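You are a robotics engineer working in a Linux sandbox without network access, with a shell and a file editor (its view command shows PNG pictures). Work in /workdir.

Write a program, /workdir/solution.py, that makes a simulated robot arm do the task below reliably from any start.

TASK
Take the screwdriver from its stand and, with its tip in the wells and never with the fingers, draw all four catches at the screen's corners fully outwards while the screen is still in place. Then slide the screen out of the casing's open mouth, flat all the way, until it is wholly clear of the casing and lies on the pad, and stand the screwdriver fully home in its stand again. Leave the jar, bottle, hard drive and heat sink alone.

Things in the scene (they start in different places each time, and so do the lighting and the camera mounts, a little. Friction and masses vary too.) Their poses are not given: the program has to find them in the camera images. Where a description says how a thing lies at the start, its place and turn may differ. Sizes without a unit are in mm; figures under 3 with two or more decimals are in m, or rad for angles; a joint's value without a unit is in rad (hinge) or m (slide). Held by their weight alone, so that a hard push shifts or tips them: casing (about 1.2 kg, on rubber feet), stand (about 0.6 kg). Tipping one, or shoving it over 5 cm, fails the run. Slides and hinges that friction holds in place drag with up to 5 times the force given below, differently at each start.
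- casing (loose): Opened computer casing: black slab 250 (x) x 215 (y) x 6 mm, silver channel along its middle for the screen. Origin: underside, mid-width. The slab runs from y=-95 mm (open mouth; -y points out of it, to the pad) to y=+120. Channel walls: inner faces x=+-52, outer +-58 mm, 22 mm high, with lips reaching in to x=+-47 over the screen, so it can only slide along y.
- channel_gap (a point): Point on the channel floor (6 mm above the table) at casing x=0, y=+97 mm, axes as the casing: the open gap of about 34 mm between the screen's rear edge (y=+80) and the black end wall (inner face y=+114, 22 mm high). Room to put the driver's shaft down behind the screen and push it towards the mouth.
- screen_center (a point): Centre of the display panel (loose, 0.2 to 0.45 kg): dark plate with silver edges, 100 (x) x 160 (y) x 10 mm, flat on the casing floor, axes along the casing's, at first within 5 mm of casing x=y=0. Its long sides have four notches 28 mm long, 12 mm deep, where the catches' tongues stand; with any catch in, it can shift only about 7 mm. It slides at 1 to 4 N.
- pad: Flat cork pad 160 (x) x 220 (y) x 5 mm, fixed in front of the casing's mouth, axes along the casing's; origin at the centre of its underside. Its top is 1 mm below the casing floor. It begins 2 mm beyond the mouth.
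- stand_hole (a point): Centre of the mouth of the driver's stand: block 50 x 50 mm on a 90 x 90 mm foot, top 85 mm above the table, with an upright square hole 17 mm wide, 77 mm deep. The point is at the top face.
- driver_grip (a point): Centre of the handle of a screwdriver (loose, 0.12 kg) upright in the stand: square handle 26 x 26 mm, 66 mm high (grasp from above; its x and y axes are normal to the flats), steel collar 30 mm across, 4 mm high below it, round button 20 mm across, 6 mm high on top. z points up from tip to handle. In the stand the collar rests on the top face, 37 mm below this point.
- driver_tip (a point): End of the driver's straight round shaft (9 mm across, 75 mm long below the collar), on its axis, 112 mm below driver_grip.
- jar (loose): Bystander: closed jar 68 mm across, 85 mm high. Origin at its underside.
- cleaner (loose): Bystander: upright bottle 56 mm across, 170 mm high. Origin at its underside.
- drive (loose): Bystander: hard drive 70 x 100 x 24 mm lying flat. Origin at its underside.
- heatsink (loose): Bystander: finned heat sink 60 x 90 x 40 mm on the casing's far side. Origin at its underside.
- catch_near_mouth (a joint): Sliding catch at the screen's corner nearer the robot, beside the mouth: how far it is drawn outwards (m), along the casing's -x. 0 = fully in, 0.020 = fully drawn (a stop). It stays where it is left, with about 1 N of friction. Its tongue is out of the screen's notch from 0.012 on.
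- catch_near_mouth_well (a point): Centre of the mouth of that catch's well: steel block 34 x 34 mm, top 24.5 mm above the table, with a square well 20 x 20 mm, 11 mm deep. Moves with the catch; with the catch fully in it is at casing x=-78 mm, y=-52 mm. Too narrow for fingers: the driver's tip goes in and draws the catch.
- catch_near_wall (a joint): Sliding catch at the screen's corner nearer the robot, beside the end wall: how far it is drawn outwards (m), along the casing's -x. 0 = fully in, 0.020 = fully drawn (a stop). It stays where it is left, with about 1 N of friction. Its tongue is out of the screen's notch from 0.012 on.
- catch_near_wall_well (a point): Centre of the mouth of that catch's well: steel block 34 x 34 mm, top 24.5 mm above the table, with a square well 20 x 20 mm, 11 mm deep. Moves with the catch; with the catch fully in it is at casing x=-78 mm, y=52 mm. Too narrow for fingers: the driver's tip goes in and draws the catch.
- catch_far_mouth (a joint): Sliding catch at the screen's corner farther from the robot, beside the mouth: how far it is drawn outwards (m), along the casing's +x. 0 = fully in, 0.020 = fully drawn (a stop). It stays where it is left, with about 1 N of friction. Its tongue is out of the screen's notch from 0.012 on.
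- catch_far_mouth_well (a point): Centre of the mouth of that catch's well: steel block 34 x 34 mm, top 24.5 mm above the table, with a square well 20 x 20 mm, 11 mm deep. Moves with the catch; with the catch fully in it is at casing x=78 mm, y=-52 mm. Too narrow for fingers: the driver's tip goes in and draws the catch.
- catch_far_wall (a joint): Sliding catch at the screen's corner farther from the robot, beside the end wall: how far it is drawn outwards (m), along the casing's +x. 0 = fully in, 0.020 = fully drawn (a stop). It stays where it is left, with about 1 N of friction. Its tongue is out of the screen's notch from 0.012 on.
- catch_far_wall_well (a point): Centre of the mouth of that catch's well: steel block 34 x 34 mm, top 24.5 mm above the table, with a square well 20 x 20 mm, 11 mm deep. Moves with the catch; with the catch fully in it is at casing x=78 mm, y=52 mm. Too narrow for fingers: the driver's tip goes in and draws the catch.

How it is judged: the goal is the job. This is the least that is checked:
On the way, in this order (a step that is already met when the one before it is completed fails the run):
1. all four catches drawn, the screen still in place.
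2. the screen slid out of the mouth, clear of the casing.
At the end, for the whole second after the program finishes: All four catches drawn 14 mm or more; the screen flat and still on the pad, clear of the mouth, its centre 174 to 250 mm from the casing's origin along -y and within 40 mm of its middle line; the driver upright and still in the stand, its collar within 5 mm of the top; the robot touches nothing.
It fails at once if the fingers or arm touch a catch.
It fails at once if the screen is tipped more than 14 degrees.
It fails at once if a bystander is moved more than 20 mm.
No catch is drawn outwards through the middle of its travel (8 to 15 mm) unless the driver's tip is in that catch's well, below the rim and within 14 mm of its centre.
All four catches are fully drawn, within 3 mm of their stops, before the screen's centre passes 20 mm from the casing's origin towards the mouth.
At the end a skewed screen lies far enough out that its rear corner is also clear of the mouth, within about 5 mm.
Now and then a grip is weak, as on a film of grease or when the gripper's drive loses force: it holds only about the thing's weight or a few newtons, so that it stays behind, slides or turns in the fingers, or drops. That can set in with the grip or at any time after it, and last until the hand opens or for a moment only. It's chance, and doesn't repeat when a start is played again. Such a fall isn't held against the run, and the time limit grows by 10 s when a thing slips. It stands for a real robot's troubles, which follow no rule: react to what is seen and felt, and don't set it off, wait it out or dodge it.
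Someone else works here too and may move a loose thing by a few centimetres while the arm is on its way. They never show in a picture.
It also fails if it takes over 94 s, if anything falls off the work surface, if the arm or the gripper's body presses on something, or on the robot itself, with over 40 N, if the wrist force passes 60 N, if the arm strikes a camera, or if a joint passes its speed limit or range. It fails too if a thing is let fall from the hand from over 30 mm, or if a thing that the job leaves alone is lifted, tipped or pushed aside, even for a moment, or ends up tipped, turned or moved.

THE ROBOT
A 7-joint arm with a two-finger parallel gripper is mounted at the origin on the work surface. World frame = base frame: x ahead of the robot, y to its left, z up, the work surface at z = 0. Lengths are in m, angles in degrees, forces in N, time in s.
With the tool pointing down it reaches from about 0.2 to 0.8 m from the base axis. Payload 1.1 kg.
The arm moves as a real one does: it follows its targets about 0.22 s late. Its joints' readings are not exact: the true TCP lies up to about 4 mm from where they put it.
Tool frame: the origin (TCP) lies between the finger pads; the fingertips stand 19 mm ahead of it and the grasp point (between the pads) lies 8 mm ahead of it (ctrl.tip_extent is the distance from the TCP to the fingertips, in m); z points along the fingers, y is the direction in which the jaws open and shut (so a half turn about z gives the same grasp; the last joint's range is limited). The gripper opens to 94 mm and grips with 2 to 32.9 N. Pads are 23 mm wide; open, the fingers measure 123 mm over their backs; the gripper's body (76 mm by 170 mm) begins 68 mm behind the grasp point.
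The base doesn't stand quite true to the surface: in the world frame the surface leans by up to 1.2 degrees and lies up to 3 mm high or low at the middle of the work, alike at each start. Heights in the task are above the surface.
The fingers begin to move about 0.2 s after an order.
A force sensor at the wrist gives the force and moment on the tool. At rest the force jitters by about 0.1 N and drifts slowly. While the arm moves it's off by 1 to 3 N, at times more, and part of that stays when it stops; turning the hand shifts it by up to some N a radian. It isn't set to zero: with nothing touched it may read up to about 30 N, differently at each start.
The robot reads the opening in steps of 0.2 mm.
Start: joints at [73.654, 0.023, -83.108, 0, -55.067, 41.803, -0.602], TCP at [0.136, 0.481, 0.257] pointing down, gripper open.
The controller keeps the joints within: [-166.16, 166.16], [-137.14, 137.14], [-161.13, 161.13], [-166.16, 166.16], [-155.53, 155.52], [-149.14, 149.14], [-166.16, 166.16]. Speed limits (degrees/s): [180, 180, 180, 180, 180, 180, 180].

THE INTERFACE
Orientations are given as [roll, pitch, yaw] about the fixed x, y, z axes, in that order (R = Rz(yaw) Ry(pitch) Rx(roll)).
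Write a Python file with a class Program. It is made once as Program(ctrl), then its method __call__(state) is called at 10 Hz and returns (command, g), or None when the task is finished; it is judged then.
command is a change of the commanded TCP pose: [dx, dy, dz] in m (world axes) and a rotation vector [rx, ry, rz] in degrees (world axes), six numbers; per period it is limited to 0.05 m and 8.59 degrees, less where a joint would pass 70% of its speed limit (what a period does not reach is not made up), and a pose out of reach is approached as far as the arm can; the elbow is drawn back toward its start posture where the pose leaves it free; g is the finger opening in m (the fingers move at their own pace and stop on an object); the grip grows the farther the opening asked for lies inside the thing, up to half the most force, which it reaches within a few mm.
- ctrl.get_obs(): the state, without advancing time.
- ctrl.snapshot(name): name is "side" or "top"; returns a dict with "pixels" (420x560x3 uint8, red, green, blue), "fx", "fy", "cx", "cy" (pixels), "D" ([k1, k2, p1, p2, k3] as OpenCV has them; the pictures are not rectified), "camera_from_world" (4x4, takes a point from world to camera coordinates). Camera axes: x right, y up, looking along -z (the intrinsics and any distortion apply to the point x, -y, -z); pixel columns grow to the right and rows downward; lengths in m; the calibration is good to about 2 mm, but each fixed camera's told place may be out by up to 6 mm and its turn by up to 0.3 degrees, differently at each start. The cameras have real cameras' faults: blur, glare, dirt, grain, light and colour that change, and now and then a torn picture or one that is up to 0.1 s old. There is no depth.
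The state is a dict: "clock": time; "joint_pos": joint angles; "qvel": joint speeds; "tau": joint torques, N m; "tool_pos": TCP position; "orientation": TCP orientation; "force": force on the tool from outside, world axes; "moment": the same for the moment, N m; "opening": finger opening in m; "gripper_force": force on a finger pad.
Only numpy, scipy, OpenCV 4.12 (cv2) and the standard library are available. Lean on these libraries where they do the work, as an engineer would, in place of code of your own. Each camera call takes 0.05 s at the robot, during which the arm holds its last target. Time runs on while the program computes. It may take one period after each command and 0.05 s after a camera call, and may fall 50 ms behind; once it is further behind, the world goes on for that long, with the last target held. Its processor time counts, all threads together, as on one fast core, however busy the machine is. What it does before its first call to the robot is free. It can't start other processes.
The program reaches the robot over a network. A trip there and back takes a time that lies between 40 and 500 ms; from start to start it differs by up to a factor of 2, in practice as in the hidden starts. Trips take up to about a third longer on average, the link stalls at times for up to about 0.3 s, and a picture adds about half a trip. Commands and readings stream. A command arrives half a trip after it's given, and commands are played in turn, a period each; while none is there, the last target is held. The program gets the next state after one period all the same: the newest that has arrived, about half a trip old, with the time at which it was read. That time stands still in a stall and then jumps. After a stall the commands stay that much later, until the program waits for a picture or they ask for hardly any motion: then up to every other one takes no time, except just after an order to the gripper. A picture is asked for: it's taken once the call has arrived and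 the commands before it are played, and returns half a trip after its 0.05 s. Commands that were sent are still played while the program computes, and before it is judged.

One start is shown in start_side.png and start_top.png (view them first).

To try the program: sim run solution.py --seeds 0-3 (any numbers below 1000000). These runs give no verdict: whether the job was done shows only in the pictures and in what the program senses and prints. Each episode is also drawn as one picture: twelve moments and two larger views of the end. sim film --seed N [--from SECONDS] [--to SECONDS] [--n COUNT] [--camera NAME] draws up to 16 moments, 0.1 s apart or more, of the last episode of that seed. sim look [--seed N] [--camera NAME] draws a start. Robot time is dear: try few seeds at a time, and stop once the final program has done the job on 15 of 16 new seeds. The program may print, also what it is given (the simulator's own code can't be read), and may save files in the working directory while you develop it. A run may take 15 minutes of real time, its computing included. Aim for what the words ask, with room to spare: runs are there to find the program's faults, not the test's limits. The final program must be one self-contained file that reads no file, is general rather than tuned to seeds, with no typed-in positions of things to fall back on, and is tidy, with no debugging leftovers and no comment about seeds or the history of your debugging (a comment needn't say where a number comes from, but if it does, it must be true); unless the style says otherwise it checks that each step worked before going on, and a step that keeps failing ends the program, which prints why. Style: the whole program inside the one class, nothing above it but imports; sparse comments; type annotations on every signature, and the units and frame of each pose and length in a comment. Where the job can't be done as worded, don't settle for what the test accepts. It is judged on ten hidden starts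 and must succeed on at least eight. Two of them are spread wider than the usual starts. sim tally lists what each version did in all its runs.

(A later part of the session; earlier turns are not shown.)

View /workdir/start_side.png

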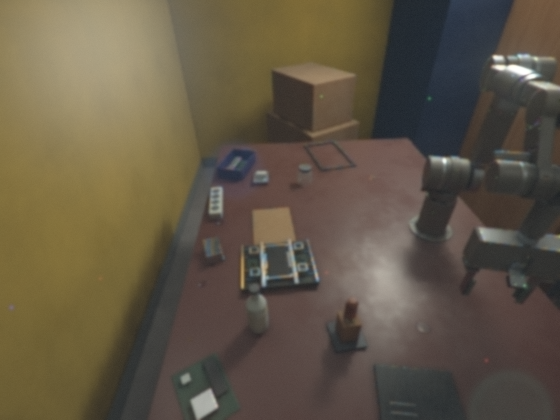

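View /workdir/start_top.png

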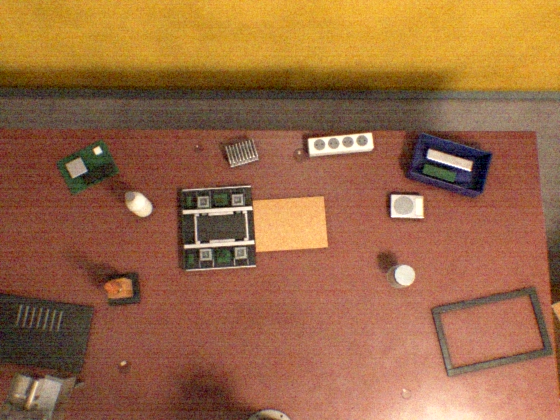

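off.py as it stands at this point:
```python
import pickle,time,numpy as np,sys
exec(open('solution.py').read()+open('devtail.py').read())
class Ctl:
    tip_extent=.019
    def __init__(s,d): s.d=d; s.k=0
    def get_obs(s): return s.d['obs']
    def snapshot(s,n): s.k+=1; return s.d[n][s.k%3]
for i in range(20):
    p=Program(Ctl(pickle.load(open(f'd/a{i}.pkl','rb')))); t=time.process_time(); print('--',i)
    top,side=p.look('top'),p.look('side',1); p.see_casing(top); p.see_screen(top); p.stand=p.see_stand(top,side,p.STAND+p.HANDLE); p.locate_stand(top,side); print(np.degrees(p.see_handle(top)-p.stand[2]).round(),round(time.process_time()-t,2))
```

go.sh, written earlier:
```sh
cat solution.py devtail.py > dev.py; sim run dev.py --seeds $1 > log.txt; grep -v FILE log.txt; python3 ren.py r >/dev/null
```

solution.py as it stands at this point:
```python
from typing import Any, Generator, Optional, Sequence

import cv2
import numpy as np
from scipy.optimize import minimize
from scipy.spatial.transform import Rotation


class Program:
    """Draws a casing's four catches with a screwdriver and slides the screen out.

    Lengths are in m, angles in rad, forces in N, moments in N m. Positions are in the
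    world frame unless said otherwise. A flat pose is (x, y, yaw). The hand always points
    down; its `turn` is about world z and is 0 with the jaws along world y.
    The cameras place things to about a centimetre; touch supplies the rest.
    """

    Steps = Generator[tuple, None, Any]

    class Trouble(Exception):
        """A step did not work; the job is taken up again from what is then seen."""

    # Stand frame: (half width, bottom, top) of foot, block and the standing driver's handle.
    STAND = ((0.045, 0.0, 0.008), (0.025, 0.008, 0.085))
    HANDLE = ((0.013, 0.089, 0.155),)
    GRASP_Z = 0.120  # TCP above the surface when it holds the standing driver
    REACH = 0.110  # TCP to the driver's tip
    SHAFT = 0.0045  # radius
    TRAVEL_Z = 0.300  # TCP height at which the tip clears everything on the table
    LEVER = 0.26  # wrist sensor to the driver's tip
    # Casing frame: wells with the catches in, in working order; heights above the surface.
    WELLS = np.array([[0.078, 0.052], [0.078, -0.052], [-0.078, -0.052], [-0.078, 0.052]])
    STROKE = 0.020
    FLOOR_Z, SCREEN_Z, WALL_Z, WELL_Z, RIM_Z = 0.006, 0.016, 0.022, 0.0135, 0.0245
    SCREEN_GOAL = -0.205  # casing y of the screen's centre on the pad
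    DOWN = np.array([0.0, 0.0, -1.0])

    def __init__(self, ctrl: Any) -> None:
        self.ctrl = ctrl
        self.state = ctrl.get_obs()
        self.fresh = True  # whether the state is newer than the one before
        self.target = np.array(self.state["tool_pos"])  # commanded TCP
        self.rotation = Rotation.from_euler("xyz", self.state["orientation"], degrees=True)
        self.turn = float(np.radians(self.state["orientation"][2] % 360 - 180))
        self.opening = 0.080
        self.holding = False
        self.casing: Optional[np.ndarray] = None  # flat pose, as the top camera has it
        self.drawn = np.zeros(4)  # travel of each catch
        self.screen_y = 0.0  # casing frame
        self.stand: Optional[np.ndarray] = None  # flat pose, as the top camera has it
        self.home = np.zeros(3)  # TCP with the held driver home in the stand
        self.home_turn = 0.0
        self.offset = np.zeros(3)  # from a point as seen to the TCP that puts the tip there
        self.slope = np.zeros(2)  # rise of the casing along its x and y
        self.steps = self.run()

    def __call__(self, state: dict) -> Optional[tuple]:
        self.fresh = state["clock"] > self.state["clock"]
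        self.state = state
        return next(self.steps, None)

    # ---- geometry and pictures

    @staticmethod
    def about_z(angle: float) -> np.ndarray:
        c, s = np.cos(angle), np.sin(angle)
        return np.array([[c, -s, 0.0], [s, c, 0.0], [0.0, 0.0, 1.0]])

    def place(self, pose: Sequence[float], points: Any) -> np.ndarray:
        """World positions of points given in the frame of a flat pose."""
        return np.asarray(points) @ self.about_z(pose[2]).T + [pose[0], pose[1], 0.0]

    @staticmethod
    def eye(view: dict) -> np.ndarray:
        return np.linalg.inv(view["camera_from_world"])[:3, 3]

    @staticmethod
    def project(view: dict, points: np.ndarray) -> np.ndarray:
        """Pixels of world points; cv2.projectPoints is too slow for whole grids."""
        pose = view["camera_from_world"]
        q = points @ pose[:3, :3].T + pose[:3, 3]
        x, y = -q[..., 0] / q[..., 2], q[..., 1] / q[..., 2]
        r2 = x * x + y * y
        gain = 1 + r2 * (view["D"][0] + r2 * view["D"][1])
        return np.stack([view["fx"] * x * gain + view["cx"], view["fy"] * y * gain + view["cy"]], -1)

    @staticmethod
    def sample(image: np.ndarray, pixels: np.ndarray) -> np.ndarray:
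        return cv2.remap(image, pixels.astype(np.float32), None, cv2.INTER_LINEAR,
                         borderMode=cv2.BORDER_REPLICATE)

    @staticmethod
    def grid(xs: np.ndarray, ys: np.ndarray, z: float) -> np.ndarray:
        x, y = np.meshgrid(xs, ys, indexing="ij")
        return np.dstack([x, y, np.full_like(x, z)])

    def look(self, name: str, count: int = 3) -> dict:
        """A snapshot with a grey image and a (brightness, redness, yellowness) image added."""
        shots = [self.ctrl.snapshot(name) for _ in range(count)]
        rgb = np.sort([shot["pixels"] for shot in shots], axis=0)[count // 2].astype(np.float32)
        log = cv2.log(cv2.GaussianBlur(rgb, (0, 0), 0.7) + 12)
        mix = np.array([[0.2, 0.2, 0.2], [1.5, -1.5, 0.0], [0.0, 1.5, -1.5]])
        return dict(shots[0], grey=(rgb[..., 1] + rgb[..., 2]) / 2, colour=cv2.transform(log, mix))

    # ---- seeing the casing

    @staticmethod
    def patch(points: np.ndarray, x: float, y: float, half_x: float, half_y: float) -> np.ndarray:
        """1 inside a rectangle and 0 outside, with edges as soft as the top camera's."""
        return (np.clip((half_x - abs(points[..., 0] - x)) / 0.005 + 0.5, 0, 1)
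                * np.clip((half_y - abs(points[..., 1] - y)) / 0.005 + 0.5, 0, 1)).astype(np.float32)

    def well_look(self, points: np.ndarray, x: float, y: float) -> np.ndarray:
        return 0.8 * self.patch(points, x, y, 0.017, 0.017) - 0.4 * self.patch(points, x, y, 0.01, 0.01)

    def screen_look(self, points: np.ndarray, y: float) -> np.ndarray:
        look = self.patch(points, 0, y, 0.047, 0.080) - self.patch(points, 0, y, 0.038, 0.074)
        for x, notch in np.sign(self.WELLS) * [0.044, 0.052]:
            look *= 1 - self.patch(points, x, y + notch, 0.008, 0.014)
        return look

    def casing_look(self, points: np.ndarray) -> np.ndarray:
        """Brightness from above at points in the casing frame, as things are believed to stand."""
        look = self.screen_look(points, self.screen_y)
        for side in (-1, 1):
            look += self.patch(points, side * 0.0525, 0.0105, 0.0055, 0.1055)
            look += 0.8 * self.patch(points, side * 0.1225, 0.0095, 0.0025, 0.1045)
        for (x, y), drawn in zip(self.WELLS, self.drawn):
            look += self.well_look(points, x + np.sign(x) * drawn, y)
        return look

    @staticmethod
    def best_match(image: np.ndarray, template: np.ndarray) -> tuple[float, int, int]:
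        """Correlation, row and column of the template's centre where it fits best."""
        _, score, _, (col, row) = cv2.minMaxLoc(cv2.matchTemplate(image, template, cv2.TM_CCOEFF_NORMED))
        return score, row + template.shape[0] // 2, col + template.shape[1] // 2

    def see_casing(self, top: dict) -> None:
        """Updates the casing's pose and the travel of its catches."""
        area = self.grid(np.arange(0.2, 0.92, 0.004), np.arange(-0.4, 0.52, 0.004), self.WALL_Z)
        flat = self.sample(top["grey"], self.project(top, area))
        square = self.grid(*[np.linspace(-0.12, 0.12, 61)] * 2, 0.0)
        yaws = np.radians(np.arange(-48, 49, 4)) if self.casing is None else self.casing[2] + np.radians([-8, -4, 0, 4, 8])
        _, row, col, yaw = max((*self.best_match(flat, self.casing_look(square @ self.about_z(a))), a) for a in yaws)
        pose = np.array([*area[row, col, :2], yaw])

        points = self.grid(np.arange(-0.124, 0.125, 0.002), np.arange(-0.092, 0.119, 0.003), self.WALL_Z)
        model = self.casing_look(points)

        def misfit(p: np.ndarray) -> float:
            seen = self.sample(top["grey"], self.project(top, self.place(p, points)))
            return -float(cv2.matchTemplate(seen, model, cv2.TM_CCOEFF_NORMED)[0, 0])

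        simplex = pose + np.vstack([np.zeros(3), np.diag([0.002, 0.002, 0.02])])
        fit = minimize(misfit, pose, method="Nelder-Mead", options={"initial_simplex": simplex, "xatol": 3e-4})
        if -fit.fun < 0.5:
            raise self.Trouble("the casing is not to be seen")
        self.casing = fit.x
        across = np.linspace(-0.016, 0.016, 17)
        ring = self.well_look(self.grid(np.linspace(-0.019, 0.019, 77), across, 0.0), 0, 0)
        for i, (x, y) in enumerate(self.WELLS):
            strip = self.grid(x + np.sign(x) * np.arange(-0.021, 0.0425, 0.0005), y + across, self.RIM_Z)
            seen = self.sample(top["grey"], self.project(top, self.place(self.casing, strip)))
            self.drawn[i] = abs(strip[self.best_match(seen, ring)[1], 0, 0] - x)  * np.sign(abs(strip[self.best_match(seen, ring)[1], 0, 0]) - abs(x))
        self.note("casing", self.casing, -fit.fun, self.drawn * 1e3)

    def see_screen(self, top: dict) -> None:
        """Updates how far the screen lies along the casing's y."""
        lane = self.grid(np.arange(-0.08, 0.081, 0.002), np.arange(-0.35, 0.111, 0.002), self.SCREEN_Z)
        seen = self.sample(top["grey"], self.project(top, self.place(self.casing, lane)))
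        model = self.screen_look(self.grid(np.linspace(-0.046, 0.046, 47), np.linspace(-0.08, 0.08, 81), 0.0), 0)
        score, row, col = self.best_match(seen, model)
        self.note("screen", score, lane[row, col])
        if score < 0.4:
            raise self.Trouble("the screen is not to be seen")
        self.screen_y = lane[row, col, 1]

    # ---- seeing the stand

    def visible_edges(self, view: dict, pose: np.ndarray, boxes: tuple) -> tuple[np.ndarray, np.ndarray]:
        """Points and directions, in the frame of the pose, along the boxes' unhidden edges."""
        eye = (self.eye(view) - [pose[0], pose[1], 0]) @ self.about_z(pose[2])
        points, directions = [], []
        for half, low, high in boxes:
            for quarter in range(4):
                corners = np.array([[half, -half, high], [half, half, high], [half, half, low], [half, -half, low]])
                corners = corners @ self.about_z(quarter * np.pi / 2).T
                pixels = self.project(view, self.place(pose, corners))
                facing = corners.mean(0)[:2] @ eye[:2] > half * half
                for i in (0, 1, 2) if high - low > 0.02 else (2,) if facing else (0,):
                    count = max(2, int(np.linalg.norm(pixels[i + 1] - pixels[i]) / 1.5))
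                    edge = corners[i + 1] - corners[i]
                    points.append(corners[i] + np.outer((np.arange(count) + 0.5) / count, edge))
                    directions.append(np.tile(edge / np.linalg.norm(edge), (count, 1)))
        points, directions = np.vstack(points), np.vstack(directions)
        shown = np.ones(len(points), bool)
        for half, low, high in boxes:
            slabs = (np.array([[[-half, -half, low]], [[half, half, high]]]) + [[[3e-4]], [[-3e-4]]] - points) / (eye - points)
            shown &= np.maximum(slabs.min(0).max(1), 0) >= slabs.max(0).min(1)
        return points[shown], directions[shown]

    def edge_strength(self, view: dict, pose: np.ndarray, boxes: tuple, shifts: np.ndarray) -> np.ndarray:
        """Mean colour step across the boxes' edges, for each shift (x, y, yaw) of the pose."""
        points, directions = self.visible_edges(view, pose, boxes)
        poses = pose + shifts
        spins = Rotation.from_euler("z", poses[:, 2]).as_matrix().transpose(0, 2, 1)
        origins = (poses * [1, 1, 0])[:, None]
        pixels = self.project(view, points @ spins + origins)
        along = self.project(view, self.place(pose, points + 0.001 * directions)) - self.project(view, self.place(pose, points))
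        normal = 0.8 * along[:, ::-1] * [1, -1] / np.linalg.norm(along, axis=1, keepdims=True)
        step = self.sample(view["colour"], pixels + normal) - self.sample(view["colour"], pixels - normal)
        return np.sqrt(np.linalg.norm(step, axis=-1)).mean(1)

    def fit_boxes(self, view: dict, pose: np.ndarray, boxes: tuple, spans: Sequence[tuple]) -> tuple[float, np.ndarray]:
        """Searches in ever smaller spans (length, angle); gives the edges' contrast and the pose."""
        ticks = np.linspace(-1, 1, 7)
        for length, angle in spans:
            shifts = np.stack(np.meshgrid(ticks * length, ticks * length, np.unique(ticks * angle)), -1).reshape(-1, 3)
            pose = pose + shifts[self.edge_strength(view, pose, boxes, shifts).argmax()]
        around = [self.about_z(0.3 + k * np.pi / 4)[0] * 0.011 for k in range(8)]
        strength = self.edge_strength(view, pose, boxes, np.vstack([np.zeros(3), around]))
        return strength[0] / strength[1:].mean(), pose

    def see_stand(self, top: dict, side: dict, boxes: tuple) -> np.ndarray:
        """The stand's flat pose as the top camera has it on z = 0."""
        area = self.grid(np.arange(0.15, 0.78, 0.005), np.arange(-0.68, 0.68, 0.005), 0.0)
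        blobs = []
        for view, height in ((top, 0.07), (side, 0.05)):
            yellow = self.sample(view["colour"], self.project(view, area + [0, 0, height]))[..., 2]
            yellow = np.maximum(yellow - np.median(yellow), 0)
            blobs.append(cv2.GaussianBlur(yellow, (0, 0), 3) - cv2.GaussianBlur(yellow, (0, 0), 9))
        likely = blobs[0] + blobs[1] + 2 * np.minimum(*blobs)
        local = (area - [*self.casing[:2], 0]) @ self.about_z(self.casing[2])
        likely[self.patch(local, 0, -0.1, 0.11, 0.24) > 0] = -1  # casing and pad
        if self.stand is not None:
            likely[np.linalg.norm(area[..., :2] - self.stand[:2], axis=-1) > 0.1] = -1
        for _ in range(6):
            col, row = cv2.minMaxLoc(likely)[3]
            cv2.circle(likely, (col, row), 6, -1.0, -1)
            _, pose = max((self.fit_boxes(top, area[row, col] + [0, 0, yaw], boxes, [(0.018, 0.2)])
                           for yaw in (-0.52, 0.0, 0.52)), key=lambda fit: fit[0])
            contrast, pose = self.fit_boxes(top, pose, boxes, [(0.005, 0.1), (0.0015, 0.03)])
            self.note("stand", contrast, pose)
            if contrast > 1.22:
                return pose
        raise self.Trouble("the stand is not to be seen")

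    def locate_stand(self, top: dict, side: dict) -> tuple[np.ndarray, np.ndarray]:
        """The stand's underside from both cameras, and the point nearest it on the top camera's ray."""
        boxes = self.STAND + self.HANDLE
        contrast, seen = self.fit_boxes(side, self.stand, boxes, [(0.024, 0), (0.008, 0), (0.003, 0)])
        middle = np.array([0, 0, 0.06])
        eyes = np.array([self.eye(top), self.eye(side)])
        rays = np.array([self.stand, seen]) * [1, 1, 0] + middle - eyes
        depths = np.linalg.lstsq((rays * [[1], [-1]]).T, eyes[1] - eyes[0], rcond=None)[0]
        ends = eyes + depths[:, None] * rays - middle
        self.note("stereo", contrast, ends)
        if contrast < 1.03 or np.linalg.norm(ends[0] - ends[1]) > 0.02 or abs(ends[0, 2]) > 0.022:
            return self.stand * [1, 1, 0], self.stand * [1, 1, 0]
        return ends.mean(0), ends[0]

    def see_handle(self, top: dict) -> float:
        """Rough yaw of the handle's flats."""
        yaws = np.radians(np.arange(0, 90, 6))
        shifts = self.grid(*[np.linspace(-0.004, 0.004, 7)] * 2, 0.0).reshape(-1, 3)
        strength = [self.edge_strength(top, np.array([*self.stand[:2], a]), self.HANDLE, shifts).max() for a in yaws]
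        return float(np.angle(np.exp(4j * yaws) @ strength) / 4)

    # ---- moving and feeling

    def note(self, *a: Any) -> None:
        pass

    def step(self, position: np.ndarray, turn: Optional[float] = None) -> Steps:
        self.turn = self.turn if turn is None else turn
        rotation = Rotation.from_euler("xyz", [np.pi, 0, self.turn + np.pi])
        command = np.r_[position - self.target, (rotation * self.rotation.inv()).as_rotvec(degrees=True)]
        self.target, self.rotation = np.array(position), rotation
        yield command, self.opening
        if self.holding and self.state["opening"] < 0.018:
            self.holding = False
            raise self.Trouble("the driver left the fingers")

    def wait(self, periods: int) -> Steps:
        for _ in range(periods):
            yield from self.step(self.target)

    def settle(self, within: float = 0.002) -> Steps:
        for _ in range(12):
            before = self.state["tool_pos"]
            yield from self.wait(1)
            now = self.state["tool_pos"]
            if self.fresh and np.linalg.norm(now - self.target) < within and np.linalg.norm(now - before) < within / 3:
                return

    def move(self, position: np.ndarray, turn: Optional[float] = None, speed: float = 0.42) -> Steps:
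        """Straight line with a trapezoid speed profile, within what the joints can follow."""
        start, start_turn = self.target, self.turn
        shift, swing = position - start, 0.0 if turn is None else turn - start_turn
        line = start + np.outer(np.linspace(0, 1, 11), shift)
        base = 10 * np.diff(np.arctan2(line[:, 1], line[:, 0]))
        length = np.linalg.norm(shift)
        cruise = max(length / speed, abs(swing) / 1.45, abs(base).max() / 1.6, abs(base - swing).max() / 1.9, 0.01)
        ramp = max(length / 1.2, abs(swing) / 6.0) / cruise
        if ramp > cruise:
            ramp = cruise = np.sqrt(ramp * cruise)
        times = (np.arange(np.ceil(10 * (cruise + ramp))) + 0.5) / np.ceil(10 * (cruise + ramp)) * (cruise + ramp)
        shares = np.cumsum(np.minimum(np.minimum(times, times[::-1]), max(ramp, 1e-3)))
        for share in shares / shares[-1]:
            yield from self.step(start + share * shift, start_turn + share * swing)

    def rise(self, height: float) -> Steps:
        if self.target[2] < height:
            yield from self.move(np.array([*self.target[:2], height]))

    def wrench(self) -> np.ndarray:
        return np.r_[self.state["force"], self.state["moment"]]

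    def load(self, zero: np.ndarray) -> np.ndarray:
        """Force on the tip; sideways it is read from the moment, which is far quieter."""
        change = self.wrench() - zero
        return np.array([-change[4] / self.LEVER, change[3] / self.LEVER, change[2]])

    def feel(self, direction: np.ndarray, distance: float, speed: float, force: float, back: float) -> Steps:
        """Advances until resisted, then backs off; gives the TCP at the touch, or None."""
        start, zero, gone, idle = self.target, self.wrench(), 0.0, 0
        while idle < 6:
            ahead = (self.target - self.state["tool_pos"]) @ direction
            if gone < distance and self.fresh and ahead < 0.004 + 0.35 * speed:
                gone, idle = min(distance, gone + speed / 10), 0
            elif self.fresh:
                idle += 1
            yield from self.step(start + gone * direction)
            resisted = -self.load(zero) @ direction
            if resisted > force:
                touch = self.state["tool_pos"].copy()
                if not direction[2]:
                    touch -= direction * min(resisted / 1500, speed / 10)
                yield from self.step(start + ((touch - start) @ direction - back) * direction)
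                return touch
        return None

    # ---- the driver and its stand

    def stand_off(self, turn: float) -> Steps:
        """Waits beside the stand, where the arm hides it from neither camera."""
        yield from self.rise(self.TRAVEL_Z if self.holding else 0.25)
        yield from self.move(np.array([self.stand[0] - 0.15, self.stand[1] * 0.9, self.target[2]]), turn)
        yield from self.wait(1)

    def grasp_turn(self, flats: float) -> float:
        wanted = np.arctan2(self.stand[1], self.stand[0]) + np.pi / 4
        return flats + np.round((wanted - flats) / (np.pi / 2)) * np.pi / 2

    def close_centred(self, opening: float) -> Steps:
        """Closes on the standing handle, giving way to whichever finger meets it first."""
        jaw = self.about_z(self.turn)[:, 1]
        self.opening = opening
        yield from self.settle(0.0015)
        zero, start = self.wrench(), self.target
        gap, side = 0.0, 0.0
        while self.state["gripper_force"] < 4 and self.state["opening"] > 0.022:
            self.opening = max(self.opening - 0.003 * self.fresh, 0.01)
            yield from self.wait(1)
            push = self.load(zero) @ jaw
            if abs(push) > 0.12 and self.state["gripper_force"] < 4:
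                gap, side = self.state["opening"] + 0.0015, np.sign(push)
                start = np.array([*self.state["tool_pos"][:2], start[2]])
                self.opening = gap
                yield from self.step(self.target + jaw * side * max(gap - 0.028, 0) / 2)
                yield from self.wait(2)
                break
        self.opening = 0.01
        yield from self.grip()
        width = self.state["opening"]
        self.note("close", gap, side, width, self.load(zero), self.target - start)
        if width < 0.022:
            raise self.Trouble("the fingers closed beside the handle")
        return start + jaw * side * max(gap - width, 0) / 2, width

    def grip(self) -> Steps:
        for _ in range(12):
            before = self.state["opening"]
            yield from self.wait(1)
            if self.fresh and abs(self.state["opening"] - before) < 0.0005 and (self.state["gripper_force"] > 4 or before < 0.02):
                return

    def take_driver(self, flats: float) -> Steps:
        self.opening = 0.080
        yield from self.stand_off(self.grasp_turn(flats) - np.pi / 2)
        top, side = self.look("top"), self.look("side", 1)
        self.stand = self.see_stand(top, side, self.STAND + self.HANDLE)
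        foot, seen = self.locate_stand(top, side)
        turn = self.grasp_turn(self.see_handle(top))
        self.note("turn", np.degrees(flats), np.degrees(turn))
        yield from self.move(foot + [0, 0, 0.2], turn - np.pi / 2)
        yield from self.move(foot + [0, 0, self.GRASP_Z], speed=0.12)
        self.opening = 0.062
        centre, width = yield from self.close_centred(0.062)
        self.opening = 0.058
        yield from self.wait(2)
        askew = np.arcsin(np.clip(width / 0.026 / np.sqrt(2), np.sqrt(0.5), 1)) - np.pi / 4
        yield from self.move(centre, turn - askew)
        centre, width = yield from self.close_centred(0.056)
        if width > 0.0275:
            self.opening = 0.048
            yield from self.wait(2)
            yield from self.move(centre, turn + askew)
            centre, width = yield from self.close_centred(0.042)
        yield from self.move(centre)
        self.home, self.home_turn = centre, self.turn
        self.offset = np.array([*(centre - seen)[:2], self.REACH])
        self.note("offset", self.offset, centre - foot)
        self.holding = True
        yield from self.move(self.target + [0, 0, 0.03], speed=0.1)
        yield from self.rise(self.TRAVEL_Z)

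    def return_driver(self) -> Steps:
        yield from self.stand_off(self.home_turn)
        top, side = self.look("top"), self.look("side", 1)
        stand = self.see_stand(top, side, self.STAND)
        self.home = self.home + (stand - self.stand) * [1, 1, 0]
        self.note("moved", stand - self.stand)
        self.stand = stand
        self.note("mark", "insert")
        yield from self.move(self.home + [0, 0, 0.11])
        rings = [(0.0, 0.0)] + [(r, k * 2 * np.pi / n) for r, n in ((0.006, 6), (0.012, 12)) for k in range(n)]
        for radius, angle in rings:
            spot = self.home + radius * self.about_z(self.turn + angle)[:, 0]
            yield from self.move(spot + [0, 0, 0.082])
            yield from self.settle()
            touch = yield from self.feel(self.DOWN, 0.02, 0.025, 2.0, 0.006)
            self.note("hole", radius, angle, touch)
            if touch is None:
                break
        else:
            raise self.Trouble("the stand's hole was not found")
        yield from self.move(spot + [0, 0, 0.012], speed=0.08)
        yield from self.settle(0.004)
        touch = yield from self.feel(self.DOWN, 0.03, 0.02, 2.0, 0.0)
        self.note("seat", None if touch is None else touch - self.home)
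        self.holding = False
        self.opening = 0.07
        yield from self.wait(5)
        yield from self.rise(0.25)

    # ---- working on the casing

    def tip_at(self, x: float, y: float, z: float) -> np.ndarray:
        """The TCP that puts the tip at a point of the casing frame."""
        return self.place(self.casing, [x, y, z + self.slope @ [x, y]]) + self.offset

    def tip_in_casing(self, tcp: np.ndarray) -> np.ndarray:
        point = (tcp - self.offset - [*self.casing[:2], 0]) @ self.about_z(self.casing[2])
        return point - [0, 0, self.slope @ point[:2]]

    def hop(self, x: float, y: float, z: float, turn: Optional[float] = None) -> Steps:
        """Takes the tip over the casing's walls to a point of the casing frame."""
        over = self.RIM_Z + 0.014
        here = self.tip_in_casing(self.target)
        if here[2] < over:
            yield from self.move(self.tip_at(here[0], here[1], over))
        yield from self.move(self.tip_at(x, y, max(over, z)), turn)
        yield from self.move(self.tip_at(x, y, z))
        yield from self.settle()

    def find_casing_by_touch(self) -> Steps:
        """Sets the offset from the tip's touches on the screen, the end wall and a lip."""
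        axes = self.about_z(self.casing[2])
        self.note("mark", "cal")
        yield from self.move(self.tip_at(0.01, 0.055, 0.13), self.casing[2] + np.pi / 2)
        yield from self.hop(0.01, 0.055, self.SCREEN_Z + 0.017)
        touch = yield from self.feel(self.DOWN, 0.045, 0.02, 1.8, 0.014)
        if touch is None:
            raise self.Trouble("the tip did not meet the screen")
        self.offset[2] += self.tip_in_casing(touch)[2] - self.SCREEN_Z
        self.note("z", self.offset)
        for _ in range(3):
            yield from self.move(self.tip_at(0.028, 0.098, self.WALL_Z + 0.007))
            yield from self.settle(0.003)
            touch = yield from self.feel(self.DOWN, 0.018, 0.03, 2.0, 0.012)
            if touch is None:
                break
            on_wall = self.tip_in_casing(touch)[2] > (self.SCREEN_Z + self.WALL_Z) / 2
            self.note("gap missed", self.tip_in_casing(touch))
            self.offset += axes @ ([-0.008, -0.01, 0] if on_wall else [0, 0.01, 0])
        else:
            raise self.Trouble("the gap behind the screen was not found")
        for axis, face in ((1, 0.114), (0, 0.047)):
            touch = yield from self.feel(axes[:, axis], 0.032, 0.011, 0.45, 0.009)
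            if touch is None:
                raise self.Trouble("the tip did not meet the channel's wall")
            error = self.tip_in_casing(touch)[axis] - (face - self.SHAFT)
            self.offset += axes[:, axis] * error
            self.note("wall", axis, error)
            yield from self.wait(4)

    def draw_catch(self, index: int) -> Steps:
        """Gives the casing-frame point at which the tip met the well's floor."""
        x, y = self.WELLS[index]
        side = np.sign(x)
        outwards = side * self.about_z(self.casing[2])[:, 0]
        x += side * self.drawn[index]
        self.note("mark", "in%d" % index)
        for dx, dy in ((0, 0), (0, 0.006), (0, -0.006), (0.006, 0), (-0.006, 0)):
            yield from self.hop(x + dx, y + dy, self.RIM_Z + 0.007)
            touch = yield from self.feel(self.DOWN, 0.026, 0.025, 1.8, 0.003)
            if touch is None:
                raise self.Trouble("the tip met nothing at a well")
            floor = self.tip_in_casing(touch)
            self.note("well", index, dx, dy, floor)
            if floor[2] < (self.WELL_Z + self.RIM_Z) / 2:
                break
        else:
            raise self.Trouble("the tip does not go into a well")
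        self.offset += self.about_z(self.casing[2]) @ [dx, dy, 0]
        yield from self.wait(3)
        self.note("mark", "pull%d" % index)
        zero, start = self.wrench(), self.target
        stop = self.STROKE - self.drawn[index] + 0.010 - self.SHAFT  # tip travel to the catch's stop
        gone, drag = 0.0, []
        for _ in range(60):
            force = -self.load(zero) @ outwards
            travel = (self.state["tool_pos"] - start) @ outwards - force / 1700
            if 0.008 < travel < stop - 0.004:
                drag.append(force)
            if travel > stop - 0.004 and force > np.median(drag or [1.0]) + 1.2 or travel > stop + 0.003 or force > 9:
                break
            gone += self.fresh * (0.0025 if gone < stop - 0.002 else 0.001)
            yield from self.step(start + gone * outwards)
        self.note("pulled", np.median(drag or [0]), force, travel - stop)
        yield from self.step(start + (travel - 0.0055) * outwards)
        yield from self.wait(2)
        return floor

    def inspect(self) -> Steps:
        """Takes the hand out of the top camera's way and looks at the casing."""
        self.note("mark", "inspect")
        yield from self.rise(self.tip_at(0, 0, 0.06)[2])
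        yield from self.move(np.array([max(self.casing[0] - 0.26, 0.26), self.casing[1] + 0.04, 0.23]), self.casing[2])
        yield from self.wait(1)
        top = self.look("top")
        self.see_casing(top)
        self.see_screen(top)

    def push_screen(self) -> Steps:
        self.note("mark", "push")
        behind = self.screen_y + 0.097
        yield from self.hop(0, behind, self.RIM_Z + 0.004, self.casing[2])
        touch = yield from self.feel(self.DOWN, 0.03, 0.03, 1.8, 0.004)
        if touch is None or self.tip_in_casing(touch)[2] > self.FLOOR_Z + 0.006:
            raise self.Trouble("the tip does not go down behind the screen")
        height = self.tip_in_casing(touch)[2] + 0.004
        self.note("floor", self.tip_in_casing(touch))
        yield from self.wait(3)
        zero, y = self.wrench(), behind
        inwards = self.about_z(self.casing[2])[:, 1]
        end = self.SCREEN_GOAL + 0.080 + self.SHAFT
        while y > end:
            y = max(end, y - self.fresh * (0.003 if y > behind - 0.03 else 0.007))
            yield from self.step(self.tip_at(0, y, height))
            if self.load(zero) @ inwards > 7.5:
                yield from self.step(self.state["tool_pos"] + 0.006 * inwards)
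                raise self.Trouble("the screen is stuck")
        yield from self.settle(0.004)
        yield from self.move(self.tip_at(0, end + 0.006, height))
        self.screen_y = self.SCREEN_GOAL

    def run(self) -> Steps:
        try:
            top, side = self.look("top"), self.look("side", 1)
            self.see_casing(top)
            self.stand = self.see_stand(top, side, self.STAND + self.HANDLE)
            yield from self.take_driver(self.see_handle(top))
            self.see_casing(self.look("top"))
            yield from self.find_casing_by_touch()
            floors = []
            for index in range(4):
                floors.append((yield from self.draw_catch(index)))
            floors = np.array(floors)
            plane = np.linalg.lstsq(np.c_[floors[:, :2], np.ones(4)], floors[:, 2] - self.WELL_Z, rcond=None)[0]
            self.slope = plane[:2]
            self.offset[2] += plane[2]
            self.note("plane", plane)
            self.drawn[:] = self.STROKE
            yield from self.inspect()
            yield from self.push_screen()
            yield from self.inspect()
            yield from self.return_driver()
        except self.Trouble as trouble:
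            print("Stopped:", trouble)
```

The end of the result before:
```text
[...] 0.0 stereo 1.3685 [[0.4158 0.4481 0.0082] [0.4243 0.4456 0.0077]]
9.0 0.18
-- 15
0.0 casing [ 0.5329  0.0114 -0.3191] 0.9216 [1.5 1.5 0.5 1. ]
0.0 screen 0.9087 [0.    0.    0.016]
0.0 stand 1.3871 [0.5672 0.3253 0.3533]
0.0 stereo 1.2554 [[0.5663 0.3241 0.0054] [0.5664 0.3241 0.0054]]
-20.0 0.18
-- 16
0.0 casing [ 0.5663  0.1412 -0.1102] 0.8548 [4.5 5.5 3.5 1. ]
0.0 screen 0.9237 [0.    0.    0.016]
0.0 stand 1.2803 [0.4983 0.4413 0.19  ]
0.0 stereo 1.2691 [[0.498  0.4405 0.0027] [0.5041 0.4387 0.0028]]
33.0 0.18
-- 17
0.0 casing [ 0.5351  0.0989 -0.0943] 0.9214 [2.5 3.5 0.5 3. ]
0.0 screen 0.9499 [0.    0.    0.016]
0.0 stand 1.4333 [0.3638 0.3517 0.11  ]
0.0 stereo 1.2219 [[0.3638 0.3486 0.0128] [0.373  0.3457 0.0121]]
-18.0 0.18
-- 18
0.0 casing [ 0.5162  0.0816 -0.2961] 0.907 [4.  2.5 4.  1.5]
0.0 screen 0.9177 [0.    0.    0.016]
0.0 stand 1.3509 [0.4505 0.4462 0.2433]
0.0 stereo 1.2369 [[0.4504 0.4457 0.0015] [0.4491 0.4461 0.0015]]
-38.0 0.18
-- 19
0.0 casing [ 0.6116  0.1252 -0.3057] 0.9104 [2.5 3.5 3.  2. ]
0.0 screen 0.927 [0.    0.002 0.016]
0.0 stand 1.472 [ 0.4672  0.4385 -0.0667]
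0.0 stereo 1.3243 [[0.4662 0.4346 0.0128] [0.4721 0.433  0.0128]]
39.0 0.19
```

```bash
cd /workdir; python3 - <<'E'
s=open('solution.py').read()
a=s.index("        for _ in range(6):\n            col, row"); b=s.index("    def locate_stand")
s=s[:a]+'''        fits = []
        while len(fits) < 8 and all(contrast < 1.32 for contrast, _ in fits):
            col, row = cv2.minMaxLoc(likely)[3]
            cv2.circle(likely, (col, row), 6, -1.0, -1)
            _, pose = max((self.fit_boxes(top, area[row, col] + [0, 0, yaw], boxes, [(0.018, 0.2)])
                           for yaw in (-0.52, 0.0, 0.52)), key=lambda fit: fit[0])
            fits.append(self.fit_boxes(top, pose, boxes, [(0.005, 0.1), (0.0015, 0.03)]))
        contrast, pose = max(fits, key=lambda fit: fit[0])
        self.note("stand", np.array([f[0] for f in fits]), pose)
        if contrast < 1.2:
            raise self.Trouble("the stand is not to be seen")
        return pose

'''+s[b:]
s=s.replace("        if self.stand is not None:\n            likely[","        likely[np.linalg.norm(area, axis=-1) > 0.78] = -1\n        if self.stand is not None:\n            likely[")
open('solution.py','w').write(s)
E
python3 off.py | grep -A5 -E -- "-- (13|16)"; bash go.sh 0-3
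```

```text
-- 13
0.0 casing [ 0.5323  0.14   -0.1706] 0.8992 [4.  1.  2.5 2.5]
0.0 screen 0.9128 [0.    0.002 0.016]
0.0 stand [1.2475 1.0612 1.1703 1.3175 1.1592 1.1768 1.105  1.0873] [0.4113 0.45   0.2767]
0.0 stereo 1.3055 [[0.4109 0.4458 0.0135] [0.4051 0.4476 0.0138]]
-24.0 0.5
--
-- 16
0.0 casing [ 0.5663  0.1412 -0.1102] 0.8548 [4.5 5.5 3.5 1. ]
0.0 screen 0.9237 [0.    0.    0.016]
0.0 stand [1.2803 1.2806 1.0592 1.2815 1.143  1.1334 1.1101 1.1007] [0.4985 0.4415 0.2   ]
0.0 stereo 1.2671 [[0.4981 0.4403 0.0037] [0.5044 0.4385 0.0038]]
32.0 0.46
seed 0: stopped at 94.01 s: out of time (94.01 s, 0.12 s of it while the program computed)
  peaks (forces smoothed over 0.04 s; joint_speed as a share of its limit): {'wrist_N': 25.73, 'joint_speed': 0.57}
  printed:
    0.0 casing [ 0.5111  0.1685 -0.3431] 0.9236 [2.  1.5 3.5 3. ]
    0.0 stand [1.4158] [ 0.5177 -0.4552 -0.52  ]
    3.3 stand [1.3513] [ 0.5172 -0.4552 -0.5333]
    3.3 stereo 1.0768 [[ 0.5181 -0.4574 -0.0079] [ 0.5117 -0.4564 -0.009 ]]
    3.3 turn 21.8918 22.9697
    8.2 close 0.029 -1.0 0.0259 [0.1352 0.0336 0.0236] [-0.0004 -0.0006  0.    ]
    11.4 close 0.0471 1.0 0.0259 [ 0.0098 -0.0978  1.3172] [-0.0053  0.0073  0.    ]
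    11.5 offset [-0.0073  0.0116  0.11  ] [-0.0041  0.0111  0.12  ]
    12.7 casing [ 0.5112  0.1685 -0.3425] 0.9386 [2.  1.5 3.5 3. ]
    17.8 z [-0.0073  0.0116  0.1106]
    19.7 gap missed [0.0295 0.0999 0.0223]
    22.8 wall 1 -0.0069
    26.4 wall 0 0.0146
    30.0 well 0 0 0 [0.0803 0.0527 0.0137]
    31.9 pulled 1.2546 3.1227 -0.0007
    35.1 well 1 0 0 [ 0.0796 -0.0517  0.0126]
    37.0 pulled 2.264 4.8629 -0.0013
    40.4 well 2 0 0 [-0.0812 -0.0515  0.0114]
    42.0 pulled 1.3767 2.7701 -0.0021
    45.6 well 3 0 0 [-0.0807  0.0527  0.0129]
    47.3 pulled 1.4527 4.7899 -0.0028
    47.6 plane [ 0.006   0.0124 -0.0009]
    49.5 casing [ 0.5112  0.1685 -0.3427] 0.917 [19.5 19.5 20.  20.5]
    49.5 screen 0.9404 [0.    0.002 0.016]
    53.2 floor [0.0005 0.0997 0.0056]
    59.5 casing [ 0.5109  0.1674 -0.3427] 0.9146 [19.5 19.5 20.  20.5]
    59.5 screen 0.7819 [ 0.01  -0.206  0.016]
    62.5 stand [1.5666] [ 0.515  -0.4438 -0.4967]
    62.5 moved [-0.0022  0.0113  0.0367]
    65.4 hole 0.0 0.0 [ 0.5091 -0.4339  0.1869]
    67.0 hole 0.006 0.0 [ 0.5147 -0.4317  0.1868]
    68.7 hole 0.006 1.0472 [ 0.5087 -0.4271  0.1869]
    70.6 hole 0.006 2.0944 [ 0.5039 -0.4306  0.1868]
    72.1 hole 0.006 3.1416 [ 0.5034 -0.4367  0.1867]
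    73.7 hole 0.006 4.1888 [ 0.5085 -0.4413  0.1865]
    75.4 hole 0.006 5.236 [ 0.5136 -0.4376  0.1865]
    77.4 hole 0.012 0.0 [ 0.5198 -0.4293  0.1868]
    78.9 hole 0.012 0.5236 [ 0.5152 -0.4235  0.1869]
    81.2 hole 0.012 1.0472 [ 0.5093 -0.4213  0.1868]
    82.9 hole 0.012 1.5708 [ 0.504  -0.4227  0.1866]
    84.7 hole 0.012 2.0944 [ 0.4993 -0.4268  0.1867]
    86.2 hole 0.012 2.618 [ 0.4967 -0.4328  0.1865]
    87.8 hole 0.012 3.1416 [ 0.4984 -0.4398  0.1865]
    89.4 hole 0.012 3.6652 [ 0.5022 -0.4445  0.1864]
    91.5 hole 0.012 4.1888 [ 0.5081 -0.4467  0.1862]
    93.7 hole 0.012 4.7124 None
seed 1: ran (63.11 s, 0.11 s of it while the program computed)
  peaks (forces smoothed over 0.04 s; joint_speed as a share of its limit): {'wrist_N': 16.08, 'joint_speed': 0.51}
  printed:
    0.0 casing [0.5575 0.1482 0.3126] 0.9152 [0.5 5.  3.  2.5]
    0.0 stand [1.4171] [0.4957 0.3445 0.0533]
    1.8 stand [1.3796] [0.4952 0.3447 0.0533]
    1.8 stereo 1.2183 [[0.494  0.3421 0.0106] [0.503  0.3399 0.0111]]
    1.8 turn 5.5699 99.1829
    6.1 close 0.053 -1.0 0.0263 [ 0.0067  0.0126 -0.9647] [ 0.0016 -0.0127  0.    ]
    9.7 close 0.029 1.0 0.0259 [ 0.0494  0.008  -0.5919] [-0.0005 -0.0003  0.    ]
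    9.8 offset [ 0.0055 -0.0138  0.11  ] [ 0.001  -0.0127  0.12  ]
    10.9 casing [0.5574 0.1484 0.3131] 0.9362 [0.5 4.5 3.  2.5]
    14.2 z [ 0.0055 -0.0138  0.1209]
    17.9 wall 1 -0.0
    20.1 wall 0 0.0006
    23.3 well 0 0 0 [0.0793 0.0522 0.0139]
    25.1 pulled 3.5701 5.6403 -0.0022
    28.8 well 1 0 0 [ 0.0828 -0.0514  0.0141]
    30.5 pulled 2.1051 3.8738 -0.0009
    33.8 well 2 0 0 [-0.0806 -0.0518  0.0124]
    35.5 pulled 4.2638 5.7925 -0.0025
    38.7 well 3 0 0 [-0.0802  0.0522  0.0142]
    40.5 pulled -0.152 1.5971 0.0003
    40.8 plane [0.0042 0.0076 0.0001]
    42.7 casing [0.5575 0.1484 0.3137] 0.9002 [20.  19.5 19.5 19.5]
    42.7 screen 0.9417 [0.    0.    0.016]
    46.1 floor [0.0008 0.0972 0.0056]
    52.5 casing [0.5574 0.1493 0.3133] 0.8982 [20.  19.5 19.5 19.5]
    52.5 screen 0.905 [ 0.004 -0.206  0.016]
    54.8 stand [1.4682] [0.4955 0.3445 0.0433]
    54.8 moved [ 0.0003 -0.0002 -0.01  ]
    58.5 hole 0.0 0.0 None
    60.5 seat [0.0002 0.0006 0.002 ]
seed 2: ran (68.38 s, 0.35 s of it while the program computed)
  peaks (forces smoothed over 0.04 s; joint_speed as a share of its limit): {'wrist_N': 15.05, 'joint_speed': 0.46}
  printed:
    0.0 casing [ 0.6026  0.0698 -0.2908] 0.888 [3. 3. 4. 3.]
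    0.0 stand [1.3436] [ 0.5245 -0.438  -0.3433]
    3.4 stand [1.3073 1.3075 1.1419 1.2743 1.1254 1.089  1.1563 1.0288] [ 0.5255 -0.438  -0.3333]
    3.4 stereo 1.1115 [[ 0.5274 -0.4423 -0.015 ] [ 0.5278 -0.4424 -0.0149]]
    3.4 turn -29.7967 -34.8894
    8.1 close 0.0471 -1.0 0.0259 [ 0.0143  0.0512 -1.0186] [-0.0081  0.0056  0.    ]
    12.4 close 0.0381 -1.0 0.0259 [ 0.011  -0.0245 -0.674 ] [-0.0031 -0.0046  0.    ]
    12.5 offset [-0.0115  0.0014  0.11  ] [-0.0117  0.0014  0.12  ]
    13.7 casing [ 0.6027  0.0698 -0.2902] 0.9024 [3.  2.5 4.  3. ]
    18.9 z [-0.0115  0.0014  0.103 ]
    22.2 wall 1 -0.006
    24.8 wall 0 0.0042
    28.6 well 0 0 0 [0.0811 0.0524 0.0144]
    30.3 pulled 2.229 3.8689 -0.001
    33.4 well 1 0 0 [ 0.0806 -0.0517  0.0129]
    35.2 pulled 1.9822 3.3496 -0.0004
    38.7 well 2 0 0 [-0.0812 -0.0515  0.0119]
    40.4 pulled -0.0999 1.6901 -0.001
    43.6 well 3 0 0 [-0.081   0.0528  0.0134]
    45.3 pulled 2.3318 4.7728 -0.0023
    45.6 plane [ 0.0063  0.0147 -0.0004]
    47.5 casing [ 0.6028  0.0697 -0.2892] 0.8614 [20.  20.  19.5 20. ]
    47.5 screen 0.9141 [0.    0.    0.016]
    51.1 floor [0.0003 0.0975 0.0054]
    57.4 casing [ 0.6029  0.0695 -0.2885] 0.8583 [20. 20. 20. 20.]
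    57.4 screen 0.8296 [ 0.008 -0.206  0.016]
    60.0 stand [1.3447] [ 0.5245 -0.4372 -0.3633]
    60.0 moved [-0.001   0.0008 -0.03  ]
    63.7 hole 0.0 0.0 None
    65.8 seat [0.0004 0.0005 0.0013]
seed 3: ran (65.83 s, 0.12 s of it while the program computed)
  peaks (forces smoothed over 0.04 s; joint_speed as a share of its limit): {'wrist_N': 14.55, 'joint_speed': 0.48}
  printed:
    0.0 casing [0.5982 0.1572 0.0555] 0.9056 [2.  4.  4.  0.5]
    0.0 stand [1.4031] [ 0.5165 -0.3305  0.0333]
    3.4 stand [1.3562] [ 0.5165 -0.3307  0.0333]
    3.4 stereo 1.1174 [[ 0.5169 -0.3313 -0.0032] [ 0.5152 -0.3311 -0.0034]]
    3.4 turn -30.9239 -31.4999
    8.1 close 0.0349 -1.0 0.0259 [-0.0355 -0.0418 -1.3126] [-0.0033  0.0017  0.    ]
    11.8 close 0.0296 1.0 0.0259 [-0.0381  0.0388 -0.1001] [-0.0002 -0.0002  0.    ]
    11.9 offset [-0.0027  0.005   0.11  ] [-0.0019  0.0049  0.12  ]
    13.1 casing [0.5982 0.1573 0.0558] 0.9228 [2.  4.  4.  0.5]
    17.8 z [-0.0027  0.005   0.1147]
    21.2 wall 1 -0.0024
    23.6 wall 0 0.002
    26.8 well 0 0 0 [0.0811 0.0527 0.0137]
    28.6 pulled 1.9726 4.4348 -0.0014
    31.6 well 1 0 0 [ 0.0822 -0.0515  0.0123]
    33.3 pulled 2.3608 3.9212 -0.0012
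    36.6 well 2 0 0 [-0.0816 -0.0518  0.0124]
    38.3 pulled 1.398 2.7835 -0.0009
    41.3 well 3 0 0 [-0.0782  0.0527  0.0143]
    43.1 pulled 5.199 6.5277 -0.0025
    43.4 plane [-0.002   0.0155 -0.0003]
    45.3 casing [0.5984 0.1573 0.0573] 0.8854 [20.5 20.5 19.5 19.5]
    45.3 screen 0.9447 [0.    0.    0.016]
    48.6 floor [0.0006 0.0974 0.0054]
    54.9 casing [0.5985 0.1583 0.0568] 0.886 [20.5 20.  19.5 19.5]
    54.9 screen 0.9655 [-0.002 -0.206  0.016]
    57.5 stand [1.4579] [ 0.5158 -0.331   0.0433]
    57.5 moved [-0.0007 -0.0003  0.01  ]
    61.2 hole 0.0 0.0 None
    63.3 seat [0.0002 0.0002 0.0012]
seed 0 drawn, picture: /workdir/pics/film_26_0.png
seed 1 drawn, picture: /workdir/pics/film_26_1.png
seed 2 drawn, picture: /workdir/pics/film_26_2.png
seed 3 drawn, picture: /workdir/pics/film_26_3.png
4 run
```

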